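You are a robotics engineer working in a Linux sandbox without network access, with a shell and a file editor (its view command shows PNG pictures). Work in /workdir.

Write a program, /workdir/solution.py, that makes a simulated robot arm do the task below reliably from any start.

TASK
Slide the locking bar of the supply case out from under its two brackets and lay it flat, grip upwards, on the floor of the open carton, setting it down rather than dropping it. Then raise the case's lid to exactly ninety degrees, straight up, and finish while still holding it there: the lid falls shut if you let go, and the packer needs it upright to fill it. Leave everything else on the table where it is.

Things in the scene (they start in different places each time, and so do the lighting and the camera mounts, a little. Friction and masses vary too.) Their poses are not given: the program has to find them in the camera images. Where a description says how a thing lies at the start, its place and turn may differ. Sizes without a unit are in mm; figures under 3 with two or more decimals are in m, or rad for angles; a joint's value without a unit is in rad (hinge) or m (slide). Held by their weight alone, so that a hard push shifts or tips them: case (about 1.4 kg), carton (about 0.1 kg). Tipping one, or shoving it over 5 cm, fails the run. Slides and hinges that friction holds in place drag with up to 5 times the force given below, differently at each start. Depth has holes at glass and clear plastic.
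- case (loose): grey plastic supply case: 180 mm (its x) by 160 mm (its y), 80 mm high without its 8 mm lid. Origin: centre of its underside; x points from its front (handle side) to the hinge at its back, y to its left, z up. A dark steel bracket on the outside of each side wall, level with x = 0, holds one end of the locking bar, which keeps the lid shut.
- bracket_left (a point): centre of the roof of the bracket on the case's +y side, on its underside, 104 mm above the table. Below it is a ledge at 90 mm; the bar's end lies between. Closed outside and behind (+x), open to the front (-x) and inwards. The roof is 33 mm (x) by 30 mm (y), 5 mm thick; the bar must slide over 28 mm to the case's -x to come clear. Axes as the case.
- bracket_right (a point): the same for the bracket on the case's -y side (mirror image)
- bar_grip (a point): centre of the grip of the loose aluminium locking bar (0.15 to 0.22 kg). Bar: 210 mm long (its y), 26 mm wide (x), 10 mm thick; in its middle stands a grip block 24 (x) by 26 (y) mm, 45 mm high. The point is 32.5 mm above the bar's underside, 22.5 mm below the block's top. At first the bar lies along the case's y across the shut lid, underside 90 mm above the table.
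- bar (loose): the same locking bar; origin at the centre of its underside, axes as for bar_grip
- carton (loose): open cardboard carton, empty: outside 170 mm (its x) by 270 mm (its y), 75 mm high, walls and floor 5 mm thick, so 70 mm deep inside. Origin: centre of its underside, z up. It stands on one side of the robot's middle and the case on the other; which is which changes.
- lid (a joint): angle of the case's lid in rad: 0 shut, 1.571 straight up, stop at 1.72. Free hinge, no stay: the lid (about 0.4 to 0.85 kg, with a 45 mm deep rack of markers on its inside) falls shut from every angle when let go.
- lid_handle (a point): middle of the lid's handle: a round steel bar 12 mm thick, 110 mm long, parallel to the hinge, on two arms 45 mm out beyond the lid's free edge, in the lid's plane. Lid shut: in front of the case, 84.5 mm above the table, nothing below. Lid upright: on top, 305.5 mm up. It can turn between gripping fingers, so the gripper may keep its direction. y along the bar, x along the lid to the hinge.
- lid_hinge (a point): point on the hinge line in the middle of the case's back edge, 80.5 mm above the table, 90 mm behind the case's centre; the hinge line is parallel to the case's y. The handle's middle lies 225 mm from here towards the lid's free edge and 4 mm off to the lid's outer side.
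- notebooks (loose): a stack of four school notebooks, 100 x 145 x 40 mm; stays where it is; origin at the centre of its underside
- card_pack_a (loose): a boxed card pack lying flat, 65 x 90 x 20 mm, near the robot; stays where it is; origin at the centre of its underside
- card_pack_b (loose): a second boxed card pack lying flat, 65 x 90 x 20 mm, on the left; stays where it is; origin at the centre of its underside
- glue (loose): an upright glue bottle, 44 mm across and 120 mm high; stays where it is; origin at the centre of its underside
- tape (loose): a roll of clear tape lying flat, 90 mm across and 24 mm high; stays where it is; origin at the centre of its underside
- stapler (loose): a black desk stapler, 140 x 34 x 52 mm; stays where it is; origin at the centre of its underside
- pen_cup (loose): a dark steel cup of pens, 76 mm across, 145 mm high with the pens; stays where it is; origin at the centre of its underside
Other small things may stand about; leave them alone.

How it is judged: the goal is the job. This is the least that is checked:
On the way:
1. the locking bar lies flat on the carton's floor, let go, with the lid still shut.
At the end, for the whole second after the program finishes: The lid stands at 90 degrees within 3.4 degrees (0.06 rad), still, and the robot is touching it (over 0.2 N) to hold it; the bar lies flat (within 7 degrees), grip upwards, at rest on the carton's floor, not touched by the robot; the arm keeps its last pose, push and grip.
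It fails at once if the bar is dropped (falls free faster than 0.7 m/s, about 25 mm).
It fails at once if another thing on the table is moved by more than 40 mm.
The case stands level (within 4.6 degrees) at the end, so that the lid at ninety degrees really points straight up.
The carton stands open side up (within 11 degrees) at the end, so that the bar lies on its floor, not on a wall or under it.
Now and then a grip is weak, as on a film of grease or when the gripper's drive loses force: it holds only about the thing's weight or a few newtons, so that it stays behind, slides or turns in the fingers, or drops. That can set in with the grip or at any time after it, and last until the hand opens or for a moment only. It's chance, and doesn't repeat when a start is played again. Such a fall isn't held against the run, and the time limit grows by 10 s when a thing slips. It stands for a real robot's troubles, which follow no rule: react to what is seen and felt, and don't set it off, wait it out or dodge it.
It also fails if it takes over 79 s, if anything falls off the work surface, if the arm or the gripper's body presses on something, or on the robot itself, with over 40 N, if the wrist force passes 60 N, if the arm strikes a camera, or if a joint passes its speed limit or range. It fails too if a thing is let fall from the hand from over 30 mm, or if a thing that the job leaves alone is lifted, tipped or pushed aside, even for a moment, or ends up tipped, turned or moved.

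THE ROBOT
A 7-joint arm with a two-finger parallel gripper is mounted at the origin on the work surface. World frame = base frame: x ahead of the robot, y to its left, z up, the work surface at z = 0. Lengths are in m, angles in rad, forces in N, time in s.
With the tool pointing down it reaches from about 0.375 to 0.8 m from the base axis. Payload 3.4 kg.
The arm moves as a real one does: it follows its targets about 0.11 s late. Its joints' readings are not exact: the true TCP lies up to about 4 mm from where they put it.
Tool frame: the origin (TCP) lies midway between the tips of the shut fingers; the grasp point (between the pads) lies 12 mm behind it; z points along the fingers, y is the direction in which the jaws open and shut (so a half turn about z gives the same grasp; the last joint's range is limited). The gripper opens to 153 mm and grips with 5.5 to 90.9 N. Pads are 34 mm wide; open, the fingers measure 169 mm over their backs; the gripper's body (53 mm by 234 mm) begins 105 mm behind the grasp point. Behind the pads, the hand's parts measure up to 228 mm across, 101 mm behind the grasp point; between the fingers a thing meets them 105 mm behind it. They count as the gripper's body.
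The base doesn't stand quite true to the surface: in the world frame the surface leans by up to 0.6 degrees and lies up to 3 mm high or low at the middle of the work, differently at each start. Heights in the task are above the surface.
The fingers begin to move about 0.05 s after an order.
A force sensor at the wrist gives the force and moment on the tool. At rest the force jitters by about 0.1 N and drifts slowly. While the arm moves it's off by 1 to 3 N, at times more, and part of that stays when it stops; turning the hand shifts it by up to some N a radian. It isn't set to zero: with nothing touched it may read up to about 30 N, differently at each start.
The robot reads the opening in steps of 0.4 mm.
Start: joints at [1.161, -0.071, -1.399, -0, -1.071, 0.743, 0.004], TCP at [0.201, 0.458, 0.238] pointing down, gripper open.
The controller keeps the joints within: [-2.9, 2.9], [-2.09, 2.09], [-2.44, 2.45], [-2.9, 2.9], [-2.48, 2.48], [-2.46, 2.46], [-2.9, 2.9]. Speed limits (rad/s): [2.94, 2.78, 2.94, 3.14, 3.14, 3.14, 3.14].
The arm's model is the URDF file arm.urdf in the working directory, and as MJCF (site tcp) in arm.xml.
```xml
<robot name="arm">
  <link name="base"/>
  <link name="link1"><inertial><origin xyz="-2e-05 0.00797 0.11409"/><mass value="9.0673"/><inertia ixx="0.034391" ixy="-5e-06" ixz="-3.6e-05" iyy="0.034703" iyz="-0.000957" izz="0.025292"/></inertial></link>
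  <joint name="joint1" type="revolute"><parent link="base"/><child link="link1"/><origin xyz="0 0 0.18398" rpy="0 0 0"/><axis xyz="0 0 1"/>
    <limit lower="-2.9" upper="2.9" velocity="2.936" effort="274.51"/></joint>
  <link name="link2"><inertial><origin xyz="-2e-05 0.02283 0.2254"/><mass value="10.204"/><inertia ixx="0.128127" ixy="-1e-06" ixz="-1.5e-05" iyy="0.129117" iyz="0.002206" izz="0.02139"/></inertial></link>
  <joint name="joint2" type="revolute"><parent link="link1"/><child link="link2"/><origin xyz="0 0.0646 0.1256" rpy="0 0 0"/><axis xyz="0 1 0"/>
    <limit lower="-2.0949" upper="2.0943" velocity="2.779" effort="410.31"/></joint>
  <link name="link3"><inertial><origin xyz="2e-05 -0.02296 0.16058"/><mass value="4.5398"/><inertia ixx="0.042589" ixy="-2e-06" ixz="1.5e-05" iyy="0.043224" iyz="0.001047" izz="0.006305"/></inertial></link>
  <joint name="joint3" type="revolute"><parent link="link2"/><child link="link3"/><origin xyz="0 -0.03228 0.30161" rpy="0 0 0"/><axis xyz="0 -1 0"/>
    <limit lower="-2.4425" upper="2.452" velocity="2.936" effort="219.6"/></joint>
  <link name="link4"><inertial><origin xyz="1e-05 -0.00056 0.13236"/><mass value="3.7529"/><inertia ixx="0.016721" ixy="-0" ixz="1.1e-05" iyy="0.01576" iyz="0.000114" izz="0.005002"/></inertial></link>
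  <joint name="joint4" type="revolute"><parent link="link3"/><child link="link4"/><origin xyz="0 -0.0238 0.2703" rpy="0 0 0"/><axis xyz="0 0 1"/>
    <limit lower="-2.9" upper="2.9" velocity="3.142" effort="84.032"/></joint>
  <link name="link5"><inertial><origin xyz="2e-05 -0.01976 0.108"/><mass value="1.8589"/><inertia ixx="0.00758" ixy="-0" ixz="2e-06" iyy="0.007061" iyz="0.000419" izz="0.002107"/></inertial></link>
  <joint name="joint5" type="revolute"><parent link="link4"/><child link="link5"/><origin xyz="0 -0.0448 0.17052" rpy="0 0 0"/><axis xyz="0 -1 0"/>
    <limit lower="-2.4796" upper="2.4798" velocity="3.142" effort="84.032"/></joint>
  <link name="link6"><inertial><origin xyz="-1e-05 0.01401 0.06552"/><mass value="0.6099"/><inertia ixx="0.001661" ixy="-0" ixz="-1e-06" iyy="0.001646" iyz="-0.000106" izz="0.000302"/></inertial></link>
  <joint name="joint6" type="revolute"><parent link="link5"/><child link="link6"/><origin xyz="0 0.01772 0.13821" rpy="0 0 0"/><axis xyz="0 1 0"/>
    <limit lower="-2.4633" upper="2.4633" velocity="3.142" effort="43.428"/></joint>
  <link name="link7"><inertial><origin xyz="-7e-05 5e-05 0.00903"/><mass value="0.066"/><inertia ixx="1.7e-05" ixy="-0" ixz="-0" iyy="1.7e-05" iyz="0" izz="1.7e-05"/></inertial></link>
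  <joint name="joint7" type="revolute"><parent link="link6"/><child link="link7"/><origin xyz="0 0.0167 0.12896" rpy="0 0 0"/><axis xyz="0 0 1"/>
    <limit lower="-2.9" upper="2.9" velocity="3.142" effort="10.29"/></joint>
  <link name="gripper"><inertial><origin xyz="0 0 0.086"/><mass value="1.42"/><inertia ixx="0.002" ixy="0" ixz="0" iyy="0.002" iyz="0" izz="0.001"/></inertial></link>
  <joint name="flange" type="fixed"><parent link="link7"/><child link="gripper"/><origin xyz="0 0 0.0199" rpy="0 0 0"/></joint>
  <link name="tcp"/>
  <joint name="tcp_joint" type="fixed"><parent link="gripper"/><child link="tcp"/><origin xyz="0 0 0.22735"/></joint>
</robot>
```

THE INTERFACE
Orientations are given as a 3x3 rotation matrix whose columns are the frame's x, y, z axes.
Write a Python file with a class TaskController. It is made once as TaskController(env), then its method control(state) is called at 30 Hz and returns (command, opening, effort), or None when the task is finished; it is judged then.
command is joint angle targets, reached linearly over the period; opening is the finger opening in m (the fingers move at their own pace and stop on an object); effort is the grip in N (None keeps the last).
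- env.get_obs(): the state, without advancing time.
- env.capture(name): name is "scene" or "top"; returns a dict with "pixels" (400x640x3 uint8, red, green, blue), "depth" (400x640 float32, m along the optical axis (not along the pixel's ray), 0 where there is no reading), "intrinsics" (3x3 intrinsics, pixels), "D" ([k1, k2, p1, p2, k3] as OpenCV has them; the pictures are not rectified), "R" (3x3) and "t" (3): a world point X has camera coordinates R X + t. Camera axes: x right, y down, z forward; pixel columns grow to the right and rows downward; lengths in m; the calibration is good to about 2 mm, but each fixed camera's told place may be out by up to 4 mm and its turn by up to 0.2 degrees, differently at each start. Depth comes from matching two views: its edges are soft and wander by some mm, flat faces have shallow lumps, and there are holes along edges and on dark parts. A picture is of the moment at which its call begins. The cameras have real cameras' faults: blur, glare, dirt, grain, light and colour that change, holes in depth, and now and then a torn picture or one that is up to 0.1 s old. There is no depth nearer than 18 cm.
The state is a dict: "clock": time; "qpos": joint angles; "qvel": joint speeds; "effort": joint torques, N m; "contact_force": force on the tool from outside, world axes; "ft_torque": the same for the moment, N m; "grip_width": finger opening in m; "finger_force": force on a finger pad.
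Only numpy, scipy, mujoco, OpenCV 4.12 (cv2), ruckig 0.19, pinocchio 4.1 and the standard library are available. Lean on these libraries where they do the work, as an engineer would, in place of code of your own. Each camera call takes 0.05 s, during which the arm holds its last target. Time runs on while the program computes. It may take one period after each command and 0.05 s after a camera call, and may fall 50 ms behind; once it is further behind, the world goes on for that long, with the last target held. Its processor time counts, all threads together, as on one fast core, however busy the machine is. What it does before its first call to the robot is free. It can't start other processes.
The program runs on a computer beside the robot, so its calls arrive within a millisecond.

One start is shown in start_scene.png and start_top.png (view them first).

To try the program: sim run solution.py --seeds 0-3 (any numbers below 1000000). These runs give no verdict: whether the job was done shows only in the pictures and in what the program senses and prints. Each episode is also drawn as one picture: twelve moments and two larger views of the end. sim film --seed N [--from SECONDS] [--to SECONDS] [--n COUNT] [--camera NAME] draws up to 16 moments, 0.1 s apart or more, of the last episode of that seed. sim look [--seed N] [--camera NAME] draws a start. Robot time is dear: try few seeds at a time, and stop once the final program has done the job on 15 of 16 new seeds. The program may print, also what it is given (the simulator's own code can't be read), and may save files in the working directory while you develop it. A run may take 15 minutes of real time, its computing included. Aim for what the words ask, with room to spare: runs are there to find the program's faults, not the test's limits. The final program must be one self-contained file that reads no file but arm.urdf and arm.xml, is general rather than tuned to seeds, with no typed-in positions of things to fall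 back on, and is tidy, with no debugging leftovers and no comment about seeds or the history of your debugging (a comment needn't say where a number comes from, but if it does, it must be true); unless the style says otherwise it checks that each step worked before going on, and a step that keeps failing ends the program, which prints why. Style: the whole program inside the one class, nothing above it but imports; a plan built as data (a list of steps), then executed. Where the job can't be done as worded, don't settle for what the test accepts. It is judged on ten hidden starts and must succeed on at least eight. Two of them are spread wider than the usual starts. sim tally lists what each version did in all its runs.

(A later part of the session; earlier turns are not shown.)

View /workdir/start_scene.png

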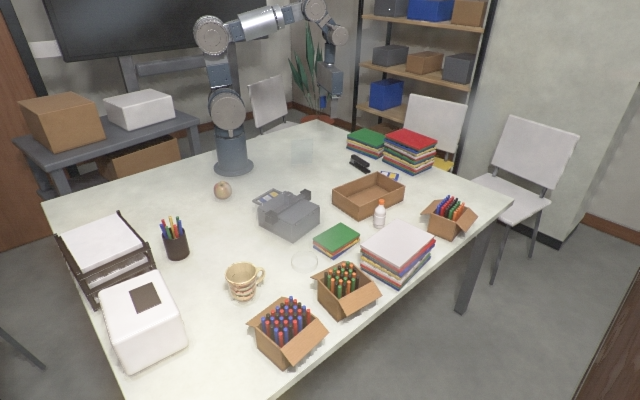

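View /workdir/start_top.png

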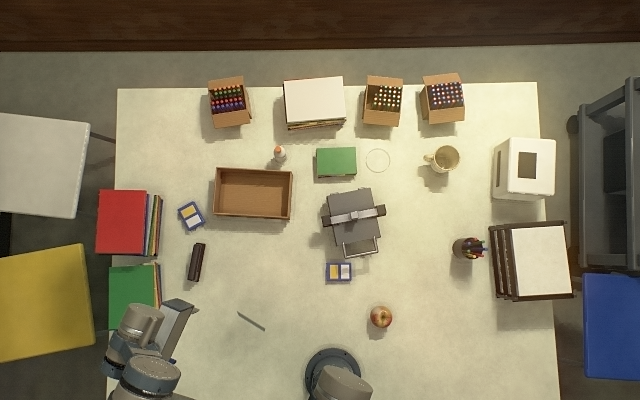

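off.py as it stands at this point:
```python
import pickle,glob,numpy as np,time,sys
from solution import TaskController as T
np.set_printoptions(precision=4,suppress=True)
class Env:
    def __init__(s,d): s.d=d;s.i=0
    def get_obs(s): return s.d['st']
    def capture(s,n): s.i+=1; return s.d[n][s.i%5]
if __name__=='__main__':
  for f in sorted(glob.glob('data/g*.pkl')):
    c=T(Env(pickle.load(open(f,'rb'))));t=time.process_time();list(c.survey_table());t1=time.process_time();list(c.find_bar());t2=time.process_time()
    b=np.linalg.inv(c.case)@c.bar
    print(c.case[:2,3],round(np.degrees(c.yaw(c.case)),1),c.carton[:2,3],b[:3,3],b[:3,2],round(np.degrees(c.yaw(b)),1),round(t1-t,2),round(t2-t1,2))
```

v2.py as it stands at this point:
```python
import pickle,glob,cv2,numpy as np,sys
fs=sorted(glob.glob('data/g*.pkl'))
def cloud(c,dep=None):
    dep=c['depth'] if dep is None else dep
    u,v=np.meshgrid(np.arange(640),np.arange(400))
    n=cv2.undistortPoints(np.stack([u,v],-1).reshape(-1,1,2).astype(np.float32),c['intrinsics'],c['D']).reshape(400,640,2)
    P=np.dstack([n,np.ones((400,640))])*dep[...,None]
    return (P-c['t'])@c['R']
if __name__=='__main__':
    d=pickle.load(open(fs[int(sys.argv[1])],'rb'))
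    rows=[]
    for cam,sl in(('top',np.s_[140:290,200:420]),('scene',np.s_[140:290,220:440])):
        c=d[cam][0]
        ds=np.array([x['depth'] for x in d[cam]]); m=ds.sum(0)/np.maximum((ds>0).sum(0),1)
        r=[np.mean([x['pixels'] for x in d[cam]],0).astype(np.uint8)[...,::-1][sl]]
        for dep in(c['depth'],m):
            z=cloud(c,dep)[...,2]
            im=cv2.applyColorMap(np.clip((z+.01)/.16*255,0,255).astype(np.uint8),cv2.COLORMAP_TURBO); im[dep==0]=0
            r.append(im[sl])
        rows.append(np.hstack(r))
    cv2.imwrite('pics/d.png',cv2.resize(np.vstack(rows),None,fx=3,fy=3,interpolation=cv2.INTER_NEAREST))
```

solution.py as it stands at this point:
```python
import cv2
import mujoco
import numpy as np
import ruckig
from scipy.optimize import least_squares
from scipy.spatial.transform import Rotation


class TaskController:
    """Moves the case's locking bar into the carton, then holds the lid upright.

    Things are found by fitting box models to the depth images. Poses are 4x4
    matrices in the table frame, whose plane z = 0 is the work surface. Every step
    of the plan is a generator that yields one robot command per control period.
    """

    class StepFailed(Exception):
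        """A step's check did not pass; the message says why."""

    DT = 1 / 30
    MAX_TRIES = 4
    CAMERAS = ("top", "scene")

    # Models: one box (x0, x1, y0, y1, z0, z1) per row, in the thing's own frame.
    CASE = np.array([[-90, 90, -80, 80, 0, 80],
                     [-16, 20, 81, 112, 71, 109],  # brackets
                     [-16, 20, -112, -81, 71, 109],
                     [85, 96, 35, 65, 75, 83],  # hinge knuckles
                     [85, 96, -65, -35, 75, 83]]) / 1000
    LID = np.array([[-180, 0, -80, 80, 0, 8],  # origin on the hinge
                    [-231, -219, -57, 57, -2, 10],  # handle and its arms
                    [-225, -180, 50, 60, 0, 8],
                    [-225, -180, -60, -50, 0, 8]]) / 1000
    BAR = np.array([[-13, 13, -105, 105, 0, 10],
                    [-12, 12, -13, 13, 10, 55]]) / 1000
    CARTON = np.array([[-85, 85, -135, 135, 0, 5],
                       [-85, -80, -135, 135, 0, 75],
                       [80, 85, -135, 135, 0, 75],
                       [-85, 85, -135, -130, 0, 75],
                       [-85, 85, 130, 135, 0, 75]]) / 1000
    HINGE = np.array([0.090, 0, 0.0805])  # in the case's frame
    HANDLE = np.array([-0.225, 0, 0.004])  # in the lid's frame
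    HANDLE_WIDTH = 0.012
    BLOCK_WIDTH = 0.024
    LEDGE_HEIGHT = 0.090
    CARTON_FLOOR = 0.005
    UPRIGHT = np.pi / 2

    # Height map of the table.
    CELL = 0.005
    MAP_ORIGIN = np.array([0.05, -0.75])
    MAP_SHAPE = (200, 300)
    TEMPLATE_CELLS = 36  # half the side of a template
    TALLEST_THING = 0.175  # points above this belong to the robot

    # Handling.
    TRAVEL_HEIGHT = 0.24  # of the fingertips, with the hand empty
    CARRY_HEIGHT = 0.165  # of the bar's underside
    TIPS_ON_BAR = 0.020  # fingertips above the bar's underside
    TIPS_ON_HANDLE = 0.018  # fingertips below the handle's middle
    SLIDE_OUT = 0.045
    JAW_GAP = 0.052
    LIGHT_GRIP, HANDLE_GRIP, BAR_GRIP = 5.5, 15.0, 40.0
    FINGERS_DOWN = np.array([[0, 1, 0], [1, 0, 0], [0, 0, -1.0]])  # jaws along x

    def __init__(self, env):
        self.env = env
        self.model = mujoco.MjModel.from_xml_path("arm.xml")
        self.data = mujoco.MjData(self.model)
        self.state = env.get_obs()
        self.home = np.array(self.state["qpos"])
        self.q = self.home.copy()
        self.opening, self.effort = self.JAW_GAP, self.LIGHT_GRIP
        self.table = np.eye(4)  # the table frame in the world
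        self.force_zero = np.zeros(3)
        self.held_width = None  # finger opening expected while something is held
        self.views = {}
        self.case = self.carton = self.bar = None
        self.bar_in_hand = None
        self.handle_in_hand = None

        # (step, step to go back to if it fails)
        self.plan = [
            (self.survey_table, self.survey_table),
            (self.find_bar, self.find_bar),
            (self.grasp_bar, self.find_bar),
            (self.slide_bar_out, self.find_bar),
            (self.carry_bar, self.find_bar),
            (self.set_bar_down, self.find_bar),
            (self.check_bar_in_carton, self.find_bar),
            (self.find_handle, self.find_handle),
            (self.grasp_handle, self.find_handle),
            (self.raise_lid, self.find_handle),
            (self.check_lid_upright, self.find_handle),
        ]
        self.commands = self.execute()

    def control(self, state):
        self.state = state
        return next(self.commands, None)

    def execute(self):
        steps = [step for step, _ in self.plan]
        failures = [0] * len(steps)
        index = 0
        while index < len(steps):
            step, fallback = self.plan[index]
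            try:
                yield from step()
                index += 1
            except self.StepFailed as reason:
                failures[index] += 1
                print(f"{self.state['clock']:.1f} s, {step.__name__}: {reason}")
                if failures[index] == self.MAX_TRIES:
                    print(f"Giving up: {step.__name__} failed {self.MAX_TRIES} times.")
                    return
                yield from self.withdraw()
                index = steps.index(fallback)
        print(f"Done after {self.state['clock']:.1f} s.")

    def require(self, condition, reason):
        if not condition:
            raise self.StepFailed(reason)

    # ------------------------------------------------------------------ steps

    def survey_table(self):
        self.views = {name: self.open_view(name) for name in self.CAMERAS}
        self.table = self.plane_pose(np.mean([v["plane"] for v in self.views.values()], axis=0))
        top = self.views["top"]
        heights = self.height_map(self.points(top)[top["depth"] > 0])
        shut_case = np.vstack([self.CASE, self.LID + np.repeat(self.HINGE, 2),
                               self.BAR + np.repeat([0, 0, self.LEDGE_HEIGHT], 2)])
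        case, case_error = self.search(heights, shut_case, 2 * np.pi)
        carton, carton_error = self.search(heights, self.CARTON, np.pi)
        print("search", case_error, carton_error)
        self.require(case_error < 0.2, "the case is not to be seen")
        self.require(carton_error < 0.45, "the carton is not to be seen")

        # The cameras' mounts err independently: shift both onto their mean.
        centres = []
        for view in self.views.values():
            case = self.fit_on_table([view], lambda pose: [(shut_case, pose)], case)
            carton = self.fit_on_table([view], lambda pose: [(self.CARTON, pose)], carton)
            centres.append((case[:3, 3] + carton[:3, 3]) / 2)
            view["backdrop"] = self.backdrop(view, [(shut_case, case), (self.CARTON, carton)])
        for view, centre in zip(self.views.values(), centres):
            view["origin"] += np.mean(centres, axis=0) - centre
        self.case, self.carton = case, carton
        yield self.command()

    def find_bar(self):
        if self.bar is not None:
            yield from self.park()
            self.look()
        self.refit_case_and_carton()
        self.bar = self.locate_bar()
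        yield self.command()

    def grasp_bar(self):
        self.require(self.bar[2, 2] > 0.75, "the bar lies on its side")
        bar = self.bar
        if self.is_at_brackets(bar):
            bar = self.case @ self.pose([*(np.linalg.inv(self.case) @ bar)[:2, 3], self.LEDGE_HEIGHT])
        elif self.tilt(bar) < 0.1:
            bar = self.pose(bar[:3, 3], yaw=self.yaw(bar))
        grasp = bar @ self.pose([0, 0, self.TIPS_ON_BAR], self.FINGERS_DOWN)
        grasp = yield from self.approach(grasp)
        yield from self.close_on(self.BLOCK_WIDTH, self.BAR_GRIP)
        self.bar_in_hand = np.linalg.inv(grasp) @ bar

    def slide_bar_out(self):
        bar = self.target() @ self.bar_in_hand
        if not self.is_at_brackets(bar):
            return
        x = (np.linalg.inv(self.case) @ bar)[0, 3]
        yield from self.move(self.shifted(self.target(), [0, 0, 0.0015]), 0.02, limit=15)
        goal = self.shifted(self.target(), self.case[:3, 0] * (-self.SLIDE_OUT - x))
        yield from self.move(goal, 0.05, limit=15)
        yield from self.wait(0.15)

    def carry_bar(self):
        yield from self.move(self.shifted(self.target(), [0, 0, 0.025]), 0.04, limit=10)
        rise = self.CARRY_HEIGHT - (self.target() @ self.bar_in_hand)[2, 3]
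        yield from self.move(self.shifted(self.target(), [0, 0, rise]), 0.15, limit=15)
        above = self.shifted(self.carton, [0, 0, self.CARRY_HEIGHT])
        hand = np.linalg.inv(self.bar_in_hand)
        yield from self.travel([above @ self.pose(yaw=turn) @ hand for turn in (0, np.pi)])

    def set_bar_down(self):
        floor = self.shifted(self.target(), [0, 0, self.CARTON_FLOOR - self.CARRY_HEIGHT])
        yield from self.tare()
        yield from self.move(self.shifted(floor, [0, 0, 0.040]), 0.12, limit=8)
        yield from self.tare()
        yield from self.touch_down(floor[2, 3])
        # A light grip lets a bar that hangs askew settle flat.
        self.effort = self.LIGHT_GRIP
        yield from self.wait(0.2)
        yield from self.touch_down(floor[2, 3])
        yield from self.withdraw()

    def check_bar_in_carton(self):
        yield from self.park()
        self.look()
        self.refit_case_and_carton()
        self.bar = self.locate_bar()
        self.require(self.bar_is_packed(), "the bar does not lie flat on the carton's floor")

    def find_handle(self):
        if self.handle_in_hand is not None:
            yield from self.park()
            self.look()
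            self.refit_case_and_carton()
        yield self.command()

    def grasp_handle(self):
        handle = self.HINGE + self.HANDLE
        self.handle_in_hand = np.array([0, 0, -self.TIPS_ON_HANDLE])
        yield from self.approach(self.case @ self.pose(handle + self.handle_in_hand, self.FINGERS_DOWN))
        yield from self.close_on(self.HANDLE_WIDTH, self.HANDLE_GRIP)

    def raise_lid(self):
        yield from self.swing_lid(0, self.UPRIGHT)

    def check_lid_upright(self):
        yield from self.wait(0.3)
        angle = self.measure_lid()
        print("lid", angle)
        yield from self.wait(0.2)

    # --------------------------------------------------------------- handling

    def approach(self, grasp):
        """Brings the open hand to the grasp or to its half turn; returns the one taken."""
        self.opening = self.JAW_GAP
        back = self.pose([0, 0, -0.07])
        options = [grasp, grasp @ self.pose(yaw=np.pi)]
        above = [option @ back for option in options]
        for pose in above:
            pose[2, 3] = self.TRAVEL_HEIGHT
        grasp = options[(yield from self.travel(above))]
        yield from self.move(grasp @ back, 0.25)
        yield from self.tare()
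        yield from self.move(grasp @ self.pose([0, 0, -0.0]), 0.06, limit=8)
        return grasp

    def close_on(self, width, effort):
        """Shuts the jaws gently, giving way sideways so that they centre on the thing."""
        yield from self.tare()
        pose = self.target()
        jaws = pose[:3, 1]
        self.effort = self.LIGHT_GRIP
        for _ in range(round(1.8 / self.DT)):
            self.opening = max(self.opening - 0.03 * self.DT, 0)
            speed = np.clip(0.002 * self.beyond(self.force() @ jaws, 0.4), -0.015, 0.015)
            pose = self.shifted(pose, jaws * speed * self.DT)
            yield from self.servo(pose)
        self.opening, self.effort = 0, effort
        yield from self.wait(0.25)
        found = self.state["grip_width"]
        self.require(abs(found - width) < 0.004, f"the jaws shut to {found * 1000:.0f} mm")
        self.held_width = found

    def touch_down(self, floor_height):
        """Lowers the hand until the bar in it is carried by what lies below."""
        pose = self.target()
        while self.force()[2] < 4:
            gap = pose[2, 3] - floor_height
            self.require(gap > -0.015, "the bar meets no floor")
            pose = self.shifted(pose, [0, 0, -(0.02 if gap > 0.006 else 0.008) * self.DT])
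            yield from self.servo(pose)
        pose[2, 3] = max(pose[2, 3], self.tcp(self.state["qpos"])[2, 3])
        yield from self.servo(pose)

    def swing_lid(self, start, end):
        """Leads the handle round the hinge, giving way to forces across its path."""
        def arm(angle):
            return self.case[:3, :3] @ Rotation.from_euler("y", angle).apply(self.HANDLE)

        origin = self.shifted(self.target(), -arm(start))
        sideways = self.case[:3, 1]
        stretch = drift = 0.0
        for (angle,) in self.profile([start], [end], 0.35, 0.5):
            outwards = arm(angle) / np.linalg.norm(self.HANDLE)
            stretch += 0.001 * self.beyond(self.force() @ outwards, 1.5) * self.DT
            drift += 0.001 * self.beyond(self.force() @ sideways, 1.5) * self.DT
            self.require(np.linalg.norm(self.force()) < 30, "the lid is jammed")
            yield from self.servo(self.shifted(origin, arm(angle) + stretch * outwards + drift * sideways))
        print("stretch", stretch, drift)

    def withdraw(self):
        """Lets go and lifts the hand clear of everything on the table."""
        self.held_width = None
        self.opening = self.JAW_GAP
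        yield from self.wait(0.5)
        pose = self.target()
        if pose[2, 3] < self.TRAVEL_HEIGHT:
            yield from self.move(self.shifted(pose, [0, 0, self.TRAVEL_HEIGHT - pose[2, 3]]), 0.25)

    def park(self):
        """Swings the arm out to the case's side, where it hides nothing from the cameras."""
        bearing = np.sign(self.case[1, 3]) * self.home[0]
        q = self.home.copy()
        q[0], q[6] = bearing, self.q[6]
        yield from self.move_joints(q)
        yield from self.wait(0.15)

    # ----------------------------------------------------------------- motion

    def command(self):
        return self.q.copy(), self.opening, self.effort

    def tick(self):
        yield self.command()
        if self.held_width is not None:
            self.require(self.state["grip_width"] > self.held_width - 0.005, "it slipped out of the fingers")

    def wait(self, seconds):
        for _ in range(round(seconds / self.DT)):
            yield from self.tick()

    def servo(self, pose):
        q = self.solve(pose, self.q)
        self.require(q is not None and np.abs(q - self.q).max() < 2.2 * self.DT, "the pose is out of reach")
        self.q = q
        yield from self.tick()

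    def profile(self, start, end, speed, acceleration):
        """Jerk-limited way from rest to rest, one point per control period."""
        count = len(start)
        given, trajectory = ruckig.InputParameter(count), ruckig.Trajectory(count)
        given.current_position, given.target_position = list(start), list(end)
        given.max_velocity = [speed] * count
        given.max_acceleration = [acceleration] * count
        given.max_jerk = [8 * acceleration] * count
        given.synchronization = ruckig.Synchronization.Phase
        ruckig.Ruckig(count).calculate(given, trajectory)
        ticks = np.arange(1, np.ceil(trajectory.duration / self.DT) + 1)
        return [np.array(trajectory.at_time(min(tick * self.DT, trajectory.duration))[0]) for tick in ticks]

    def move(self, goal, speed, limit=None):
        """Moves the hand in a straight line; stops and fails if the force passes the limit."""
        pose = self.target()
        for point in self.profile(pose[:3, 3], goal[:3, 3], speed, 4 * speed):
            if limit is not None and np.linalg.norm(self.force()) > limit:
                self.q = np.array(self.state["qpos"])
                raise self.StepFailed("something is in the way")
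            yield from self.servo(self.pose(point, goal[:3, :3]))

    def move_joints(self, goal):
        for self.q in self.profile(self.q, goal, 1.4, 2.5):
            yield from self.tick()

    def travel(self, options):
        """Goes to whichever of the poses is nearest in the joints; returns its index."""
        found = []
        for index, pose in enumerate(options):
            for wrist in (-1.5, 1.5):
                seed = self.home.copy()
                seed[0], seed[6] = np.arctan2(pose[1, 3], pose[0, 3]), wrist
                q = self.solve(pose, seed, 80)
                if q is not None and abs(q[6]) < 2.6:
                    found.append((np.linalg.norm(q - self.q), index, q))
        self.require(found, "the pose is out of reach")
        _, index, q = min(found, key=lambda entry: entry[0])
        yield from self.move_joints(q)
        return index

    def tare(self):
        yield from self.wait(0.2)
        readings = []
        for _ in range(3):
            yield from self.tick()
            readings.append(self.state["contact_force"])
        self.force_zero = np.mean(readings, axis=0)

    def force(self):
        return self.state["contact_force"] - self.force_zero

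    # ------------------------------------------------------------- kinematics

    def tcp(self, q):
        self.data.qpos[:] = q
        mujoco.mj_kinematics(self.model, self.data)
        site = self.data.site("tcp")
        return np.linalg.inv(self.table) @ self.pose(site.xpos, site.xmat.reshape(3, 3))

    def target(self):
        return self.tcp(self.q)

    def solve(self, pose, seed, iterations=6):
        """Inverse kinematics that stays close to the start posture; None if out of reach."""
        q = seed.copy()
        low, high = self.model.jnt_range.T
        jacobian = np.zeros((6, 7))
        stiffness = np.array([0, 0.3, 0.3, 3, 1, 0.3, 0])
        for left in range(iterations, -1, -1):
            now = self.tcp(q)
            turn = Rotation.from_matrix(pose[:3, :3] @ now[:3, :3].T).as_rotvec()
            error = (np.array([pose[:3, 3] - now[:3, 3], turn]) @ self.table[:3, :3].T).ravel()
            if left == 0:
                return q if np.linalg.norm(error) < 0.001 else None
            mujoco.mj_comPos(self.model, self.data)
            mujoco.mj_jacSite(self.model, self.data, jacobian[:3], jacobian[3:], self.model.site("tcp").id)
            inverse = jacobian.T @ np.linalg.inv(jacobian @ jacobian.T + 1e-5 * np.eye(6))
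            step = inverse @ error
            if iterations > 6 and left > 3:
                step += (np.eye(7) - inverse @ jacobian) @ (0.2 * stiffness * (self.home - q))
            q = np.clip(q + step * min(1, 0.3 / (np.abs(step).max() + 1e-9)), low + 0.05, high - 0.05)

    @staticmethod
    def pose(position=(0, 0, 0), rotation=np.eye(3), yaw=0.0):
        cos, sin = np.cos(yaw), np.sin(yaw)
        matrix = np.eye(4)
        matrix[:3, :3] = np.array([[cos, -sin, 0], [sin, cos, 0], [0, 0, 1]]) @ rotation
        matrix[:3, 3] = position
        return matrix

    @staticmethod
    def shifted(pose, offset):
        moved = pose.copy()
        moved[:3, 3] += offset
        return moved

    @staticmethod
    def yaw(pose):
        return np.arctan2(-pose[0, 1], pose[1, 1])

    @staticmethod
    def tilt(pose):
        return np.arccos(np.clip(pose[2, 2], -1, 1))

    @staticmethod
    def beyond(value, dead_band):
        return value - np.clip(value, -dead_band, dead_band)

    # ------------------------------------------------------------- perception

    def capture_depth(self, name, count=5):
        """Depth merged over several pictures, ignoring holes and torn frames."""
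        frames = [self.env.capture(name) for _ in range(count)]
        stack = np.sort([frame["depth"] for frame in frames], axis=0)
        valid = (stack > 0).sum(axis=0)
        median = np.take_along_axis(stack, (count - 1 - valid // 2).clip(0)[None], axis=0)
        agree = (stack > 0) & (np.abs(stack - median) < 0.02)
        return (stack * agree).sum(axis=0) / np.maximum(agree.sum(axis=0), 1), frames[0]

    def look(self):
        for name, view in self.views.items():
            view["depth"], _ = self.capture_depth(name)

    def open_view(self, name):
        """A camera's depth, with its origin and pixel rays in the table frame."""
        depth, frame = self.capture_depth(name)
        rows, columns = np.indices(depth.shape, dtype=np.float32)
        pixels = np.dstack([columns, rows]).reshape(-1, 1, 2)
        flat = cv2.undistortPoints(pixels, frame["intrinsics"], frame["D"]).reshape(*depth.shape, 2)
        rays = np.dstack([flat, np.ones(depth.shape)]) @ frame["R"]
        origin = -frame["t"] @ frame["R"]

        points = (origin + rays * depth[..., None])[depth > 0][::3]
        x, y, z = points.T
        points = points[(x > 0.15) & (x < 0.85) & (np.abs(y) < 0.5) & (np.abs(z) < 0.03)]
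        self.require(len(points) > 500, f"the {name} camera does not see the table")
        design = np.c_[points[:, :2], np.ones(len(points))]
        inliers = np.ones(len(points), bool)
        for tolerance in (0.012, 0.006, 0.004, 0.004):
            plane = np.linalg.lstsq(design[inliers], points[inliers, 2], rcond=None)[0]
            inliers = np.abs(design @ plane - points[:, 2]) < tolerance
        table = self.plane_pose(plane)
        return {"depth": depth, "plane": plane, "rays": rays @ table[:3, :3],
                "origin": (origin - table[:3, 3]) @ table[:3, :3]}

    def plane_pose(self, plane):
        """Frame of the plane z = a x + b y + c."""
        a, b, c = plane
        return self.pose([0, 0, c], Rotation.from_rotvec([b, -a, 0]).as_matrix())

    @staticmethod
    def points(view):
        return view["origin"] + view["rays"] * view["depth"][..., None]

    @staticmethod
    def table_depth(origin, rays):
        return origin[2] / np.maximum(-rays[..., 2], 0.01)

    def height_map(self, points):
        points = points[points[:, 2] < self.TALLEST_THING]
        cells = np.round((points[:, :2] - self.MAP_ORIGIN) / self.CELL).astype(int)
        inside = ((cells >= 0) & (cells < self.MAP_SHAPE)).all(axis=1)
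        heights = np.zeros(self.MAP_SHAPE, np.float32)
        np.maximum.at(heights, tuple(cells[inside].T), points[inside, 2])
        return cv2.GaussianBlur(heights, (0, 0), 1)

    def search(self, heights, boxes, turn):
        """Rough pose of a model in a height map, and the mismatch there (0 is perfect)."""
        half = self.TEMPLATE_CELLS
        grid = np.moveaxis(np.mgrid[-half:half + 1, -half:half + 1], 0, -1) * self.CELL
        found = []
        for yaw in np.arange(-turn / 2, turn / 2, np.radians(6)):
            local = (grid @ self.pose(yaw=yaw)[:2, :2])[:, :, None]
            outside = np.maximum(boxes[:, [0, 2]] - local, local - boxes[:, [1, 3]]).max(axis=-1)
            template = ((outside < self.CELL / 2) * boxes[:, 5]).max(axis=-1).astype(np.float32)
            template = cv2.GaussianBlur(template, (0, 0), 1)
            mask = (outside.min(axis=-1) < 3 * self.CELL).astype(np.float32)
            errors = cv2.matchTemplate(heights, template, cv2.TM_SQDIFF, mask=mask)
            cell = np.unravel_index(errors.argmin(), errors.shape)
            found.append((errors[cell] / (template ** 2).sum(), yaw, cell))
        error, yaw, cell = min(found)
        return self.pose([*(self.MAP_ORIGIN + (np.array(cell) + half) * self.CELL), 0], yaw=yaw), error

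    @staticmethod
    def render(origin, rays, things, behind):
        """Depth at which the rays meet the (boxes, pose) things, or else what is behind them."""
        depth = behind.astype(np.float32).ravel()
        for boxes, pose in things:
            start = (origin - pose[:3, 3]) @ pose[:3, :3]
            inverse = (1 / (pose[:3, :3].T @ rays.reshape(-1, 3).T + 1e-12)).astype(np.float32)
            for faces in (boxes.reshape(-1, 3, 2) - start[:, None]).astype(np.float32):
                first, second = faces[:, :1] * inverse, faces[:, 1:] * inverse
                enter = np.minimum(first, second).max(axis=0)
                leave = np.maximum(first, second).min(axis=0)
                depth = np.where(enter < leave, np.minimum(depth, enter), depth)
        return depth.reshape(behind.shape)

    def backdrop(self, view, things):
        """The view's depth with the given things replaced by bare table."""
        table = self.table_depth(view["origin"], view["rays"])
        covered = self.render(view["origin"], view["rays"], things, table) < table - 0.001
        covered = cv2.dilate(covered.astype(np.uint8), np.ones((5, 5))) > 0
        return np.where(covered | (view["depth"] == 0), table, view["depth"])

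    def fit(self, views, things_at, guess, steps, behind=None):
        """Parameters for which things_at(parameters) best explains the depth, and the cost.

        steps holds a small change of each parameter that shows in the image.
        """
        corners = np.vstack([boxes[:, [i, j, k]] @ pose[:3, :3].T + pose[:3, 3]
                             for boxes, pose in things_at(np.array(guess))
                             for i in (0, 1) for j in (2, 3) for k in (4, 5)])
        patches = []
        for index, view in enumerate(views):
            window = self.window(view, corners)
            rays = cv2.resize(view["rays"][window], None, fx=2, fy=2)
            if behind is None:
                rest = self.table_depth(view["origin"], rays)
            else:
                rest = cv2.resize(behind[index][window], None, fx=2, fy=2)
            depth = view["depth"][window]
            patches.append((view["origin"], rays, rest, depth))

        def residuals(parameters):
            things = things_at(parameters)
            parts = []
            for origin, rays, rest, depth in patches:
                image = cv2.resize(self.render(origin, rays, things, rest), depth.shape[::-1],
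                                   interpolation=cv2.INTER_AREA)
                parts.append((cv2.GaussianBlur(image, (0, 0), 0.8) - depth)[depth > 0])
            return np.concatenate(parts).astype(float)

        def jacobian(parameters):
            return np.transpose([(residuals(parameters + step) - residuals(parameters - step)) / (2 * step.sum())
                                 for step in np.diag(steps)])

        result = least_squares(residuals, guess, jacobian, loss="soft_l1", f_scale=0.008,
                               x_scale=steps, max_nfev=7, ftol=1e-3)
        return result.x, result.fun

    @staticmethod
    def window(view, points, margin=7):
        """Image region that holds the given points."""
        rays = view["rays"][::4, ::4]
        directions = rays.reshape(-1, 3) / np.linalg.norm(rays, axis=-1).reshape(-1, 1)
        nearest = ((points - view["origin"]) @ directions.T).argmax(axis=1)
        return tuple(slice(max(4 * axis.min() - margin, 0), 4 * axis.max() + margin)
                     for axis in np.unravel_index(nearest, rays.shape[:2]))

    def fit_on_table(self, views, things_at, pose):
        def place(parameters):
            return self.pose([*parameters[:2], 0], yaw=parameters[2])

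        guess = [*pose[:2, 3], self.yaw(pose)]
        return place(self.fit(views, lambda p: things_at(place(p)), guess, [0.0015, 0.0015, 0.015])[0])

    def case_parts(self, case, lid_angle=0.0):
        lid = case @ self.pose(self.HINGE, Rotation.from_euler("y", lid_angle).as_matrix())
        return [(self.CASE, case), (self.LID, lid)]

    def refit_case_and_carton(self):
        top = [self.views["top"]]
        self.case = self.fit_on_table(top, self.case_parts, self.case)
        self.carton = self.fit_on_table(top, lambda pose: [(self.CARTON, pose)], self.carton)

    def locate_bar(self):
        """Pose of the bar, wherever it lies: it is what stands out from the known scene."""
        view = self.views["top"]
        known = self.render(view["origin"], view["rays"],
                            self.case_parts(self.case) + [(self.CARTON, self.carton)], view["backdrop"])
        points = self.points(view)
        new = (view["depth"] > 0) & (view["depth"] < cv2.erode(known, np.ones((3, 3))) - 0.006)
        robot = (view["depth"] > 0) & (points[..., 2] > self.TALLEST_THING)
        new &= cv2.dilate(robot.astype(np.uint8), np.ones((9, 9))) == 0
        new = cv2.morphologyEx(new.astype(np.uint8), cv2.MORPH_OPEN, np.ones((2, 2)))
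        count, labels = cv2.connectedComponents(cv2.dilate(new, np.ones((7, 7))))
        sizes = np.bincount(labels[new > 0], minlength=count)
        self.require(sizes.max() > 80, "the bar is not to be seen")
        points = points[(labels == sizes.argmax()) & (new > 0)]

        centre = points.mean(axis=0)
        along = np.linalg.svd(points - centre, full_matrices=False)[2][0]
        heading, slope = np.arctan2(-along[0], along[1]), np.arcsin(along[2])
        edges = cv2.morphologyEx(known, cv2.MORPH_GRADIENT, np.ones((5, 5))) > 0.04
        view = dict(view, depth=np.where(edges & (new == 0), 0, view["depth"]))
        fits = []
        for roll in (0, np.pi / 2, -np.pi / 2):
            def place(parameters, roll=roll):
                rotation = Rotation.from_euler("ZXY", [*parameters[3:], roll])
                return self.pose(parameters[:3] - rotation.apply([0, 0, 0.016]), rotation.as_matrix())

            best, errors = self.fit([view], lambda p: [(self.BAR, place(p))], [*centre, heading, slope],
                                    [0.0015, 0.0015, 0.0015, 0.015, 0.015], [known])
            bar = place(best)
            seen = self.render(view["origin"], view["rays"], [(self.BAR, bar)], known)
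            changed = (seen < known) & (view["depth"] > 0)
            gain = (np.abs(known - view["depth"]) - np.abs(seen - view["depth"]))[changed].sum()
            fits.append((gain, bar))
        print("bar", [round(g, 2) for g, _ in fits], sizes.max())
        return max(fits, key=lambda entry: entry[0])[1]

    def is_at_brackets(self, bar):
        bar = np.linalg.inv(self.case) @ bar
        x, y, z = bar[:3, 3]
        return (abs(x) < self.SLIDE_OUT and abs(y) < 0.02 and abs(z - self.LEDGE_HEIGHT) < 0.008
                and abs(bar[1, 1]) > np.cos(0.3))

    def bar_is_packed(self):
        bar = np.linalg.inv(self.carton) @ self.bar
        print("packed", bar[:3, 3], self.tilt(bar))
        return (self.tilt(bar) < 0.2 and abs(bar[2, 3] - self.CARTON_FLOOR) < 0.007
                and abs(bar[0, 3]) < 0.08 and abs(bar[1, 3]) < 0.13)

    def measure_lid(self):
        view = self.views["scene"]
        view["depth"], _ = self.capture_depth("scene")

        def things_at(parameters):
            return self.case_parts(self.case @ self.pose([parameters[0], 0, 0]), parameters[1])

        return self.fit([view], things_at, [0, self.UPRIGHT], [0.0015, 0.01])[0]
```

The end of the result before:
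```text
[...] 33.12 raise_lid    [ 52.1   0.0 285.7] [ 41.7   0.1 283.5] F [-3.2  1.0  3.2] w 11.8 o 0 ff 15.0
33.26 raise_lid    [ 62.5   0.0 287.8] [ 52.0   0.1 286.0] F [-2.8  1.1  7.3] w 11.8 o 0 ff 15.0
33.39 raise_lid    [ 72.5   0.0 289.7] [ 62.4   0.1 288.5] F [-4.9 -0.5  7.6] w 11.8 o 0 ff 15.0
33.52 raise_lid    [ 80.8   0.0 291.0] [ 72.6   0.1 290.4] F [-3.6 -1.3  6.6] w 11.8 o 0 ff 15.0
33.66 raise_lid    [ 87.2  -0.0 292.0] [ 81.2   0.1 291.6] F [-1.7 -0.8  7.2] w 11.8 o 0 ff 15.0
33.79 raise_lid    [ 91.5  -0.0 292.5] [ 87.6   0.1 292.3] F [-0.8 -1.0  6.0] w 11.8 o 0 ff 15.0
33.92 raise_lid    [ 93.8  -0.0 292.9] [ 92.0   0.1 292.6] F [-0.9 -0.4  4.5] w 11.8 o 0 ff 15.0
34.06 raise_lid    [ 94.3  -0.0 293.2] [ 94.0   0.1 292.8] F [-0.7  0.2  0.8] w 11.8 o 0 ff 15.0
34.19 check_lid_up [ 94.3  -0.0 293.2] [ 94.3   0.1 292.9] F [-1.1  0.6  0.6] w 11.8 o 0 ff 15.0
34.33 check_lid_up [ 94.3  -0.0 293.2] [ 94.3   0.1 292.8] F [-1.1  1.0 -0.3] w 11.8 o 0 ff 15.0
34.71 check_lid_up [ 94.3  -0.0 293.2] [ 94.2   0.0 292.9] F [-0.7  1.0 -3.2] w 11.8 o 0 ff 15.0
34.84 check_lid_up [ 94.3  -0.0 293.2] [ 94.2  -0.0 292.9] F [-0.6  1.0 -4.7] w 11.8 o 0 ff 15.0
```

```bash
cd /workdir; cat > lid.py <<'E'
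import pickle,sys,numpy as np,cv2
from off import T,Env
ims=[]
for tag in sys.argv[1:]:
    d=pickle.load(open(f'data/r{tag}.pkl','rb'));v=d['views']['scene'];I=np.linalg.inv(d['case'])
    P=T.points(v)[v['depth']>0]@I[:3,:3].T+I[:3,3];P=P[(abs(P[:,1])<.065)&(abs(P[:,0])<.15)&(P[:,2]<.39)]
    im=np.zeros((800,600,3),'u1')
    for p in P: cv2.circle(im,(int(300+p[0]*2000),int(780-p[2]*2000)),1,(255,int(128+p[1]*1900),0),-1)
    for x in(.09,.098): cv2.line(im,(int(300+x*2000),0),(int(300+x*2000),800),(0,0,255))
    ims.append(im)
    for lo,hi in((.015,.06),(.1,.24)):
        k=(P[:,2]>lo)&(P[:,2]<hi)&(abs(P[:,0]-.095)<.03);print(tag,k.sum(),np.polyfit(P[k,2],P[k,0],1),P[k,0].mean())
cv2.imwrite('pics/d.png',np.hstack(ims))
E
python3 lid.py 2651; python3 - <<'E'
import pickle,glob,numpy as np,cv2
from v2 import fs
T=[pickle.load(open(f,'rb'))['scene'][0]['depth'][90:220,230:380] for f in fs[:10]]
T=[cv2.applyColorMap(np.clip((t-1.2)*255,0,255).astype('u1'),cv2.COLORMAP_TURBO) for t in T]
cv2.imwrite('pics/e.png',cv2.resize(np.vstack([np.hstack(T[:5]),np.hstack(T[5:])]),None,fx=2,fy=2))
d=pickle.load(open(fs[0],'rb'));c=d['scene'][0];o=-c['t']@c['R']
def ray(u,v): return np.r_[cv2.undistortPoints(np.array([[[u,v]]],'f4'),c['intrinsics'],c['D']).ravel(),1]@c['R']
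col=c['depth'][100:180,305]==0;r=np.where(col)[0]+100;print(r)
b=ray(305,163);B=o-b*o[2]/b[2];t=ray(305,r.min());print(B,o+t*np.linalg.norm((B-o)[:2])/np.linalg.norm(t[:2]))
E
```

View /workdir/pics/d.png

```text
2651 227 [0.0274 0.1123] 0.11335891655847698
2651 925 [-0.103  0.128] 0.11035194048304806
[100 101 102 103 104 105 106 107 108 109 110 111 119 120 121 138 139 140
 141 142 143 144 145 146 147 148 149 150 151 152 153 154 155 156 157 158
 159 160 161]
[0.17645203 0.30313875 0.        ] [0.17980283 0.30712865 0.33854328]
```

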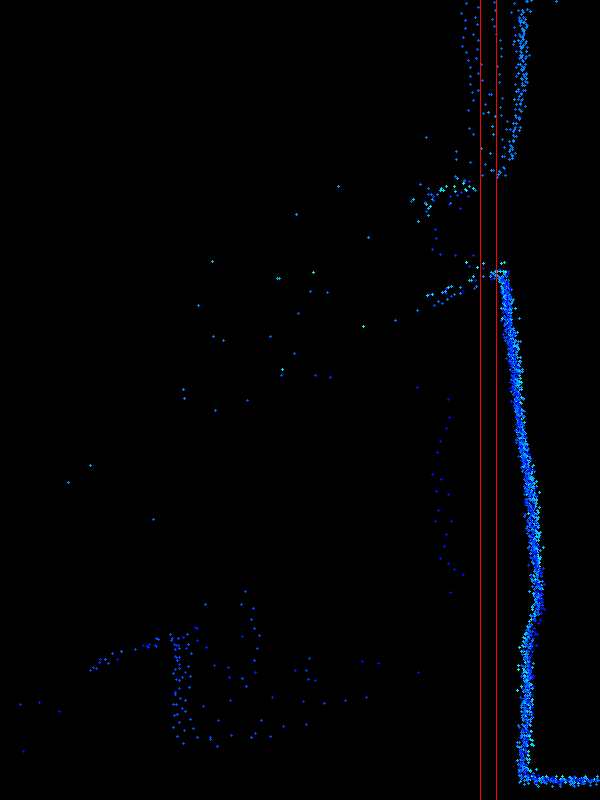

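```bash
cd /workdir; python3 - <<'E'
s=open('solution.py').read()
def rep(a,b):
    global s
    assert s.count(a)==1,a
    s=s.replace(a,b)
a=s.index('    def swing_lid');b=s.index('    def withdraw')
s=s[:a]+'''    def swing_lid(self, start, end):
        """Leads the handle round the hinge.

        The case slides under a few newtons, so the hand gives way along the lid until
        it pulls just enough to cancel the level part of its push. The handle rolls
        down the pads as it turns, and the hand rises by that much more.
        """
        def arm(angle):
            return self.case[:3, :3] @ Rotation.from_euler("y", angle).apply(self.HANDLE)

        origin = self.shifted(self.target(), -arm(start))
        sideways = self.case[:3, 1]
        give = np.zeros(3)
        for (angle,) in self.profile([start], [end], 0.3, 0.4):
            force = self.force()
            self.require(np.linalg.norm(force) < 30, "the lid is jammed")
            outwards = arm(angle) / np.linalg.norm(self.HANDLE)
            slack = force @ outwards + self.LID_PULL * np.sin(2 * angle)
            give += 0.001 * self.DT * (np.clip(slack, -4, 4) * outwards
                                       + self.beyond(force @ sideways, 1.0) * sideways)
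            roll = self.HANDLE_WIDTH / 2 * (min(angle, self.ROLL_END) - min(start, self.ROLL_END))
            yield from self.servo(self.shifted(origin, arm(angle) + give + [0, 0, roll]))
        print("give", give @ self.case[:3, :3])
        self.give = give

'''+s[b:]
rep("5.5, 15.0, 40.0","5.5, 12.0, 40.0\n    LID_PULL = 2.0\n    ROLL_END = 1.3")
rep("TIPS_ON_HANDLE = 0.018","TIPS_ON_HANDLE = 0.022")
rep('''        for _ in range(round(1.8 / self.DT)):
            self.opening = max(self.opening - 0.03 * self.DT, 0)
            speed = np.clip(0.002 * self.beyond(self.force() @ jaws, 0.4), -0.015, 0.015)
            pose = self.shifted(pose, jaws * speed * self.DT)
            yield from self.servo(pose)
''','''        for _ in range(round(4 / self.DT)):
            push = self.beyond(self.force() @ jaws, 0.6)
            if push == 0:
                self.opening -= (0.05 if self.opening > width + 0.016 else 0.02) * self.DT
            pose = self.shifted(pose, jaws * np.clip(0.004 * push, -0.008, 0.008) * self.DT)
            yield from self.servo(pose)
            if self.opening < width - 0.005:
                break
''')
open('solution.py','w').write(s)
E
cat solution.py tail.py > dev.py; sim run dev.py --seeds 0-2
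```

```text
seed 0: ran (38.03 s, 1.11 s of it while the program computed)
  peaks (forces smoothed over 0.04 s; joint_speed as a share of its limit): {'wrist_N': 3.77, 'joint_speed': 0.48}
  printed:
    search 0.0136095695 0.12828657
    bar [np.float64(5.19), np.float64(0.97), np.float64(0.93)] 344
    bar [np.float64(4.61), np.float64(0.82), np.float64(0.87)] 363
    packed [-0.0018  0.0054  0.0041] 0.0010987278345131657
    give [-0.0003 -0.0005  0.002 ]
    lid [-0.001   1.5697]
    Done after 36.7 s.
    survey_table@0.0 find_bar@1.3 grasp_bar@1.5 slide_bar_out@7.1 carry_bar@8.9 set_bar_down@12.4 check_bar_in_carton@18.9 find_handle@21.5 grasp_handle@21.5 raise_lid@29.8 check_lid_upright@36.0
    tag 2651 case [0.4932 0.2651] -0.43 carton [ 0.5282 -0.2448] 0.13
seed 1: ran (39.22 s, 1.0 s of it while the program computed)
  peaks (forces smoothed over 0.04 s; joint_speed as a share of its limit): {'wrist_N': 6.47, 'joint_speed': 0.49}
  printed:
    search 0.018649014 0.1572763
    bar [np.float64(5.42), np.float64(1.17), np.float64(1.05)] 354
    bar [np.float64(4.63), np.float64(0.81), np.float64(0.85)] 354
    packed [-0.0023 -0.0028  0.0042] 0.009526495527757918
    give [ 0.0035  0.0009 -0.0056]
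    lid [-0.0029  1.5797]
    Done after 37.9 s.
    survey_table@0.0 find_bar@1.2 grasp_bar@1.4 slide_bar_out@7.7 carry_bar@9.5 set_bar_down@13.0 check_bar_in_carton@19.8 find_handle@22.4 grasp_handle@22.4 raise_lid@31.0 check_lid_upright@37.2
    tag 2990 case [ 0.4574 -0.299 ] 0.31 carton [0.6327 0.3301] -0.05
seed 2: ran (36.24 s, 1.02 s of it while the program computed)
  peaks (forces smoothed over 0.04 s; joint_speed as a share of its limit): {'wrist_N': 8.83, 'joint_speed': 0.49}
  printed:
    search 0.027510587 0.13370629
    bar [np.float64(5.26), np.float64(1.08), np.float64(1.35)] 358
    bar [np.float64(4.85), np.float64(0.89), np.float64(0.99)] 366
    packed [-0.0013  0.0053  0.0048] 0.01211066885570228
    give [ 0.0057 -0.0002 -0.0091]
    lid [-0.0012  1.5935]
    Done after 34.9 s.
    survey_table@0.0 find_bar@1.2 grasp_bar@1.5 slide_bar_out@7.5 carry_bar@9.4 set_bar_down@12.3 check_bar_in_carton@18.8 find_handle@21.4 grasp_handle@21.4 raise_lid@28.1 check_lid_upright@34.2
    tag 1777 case [0.5778 0.1777] 0.05 carton [ 0.635  -0.2025] -0.25
seed 0 drawn, picture: /workdir/pics/film_16_0.png
seed 1 drawn, picture: /workdir/pics/film_16_1.png
seed 2 drawn, picture: /workdir/pics/film_16_2.png
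3 run
```

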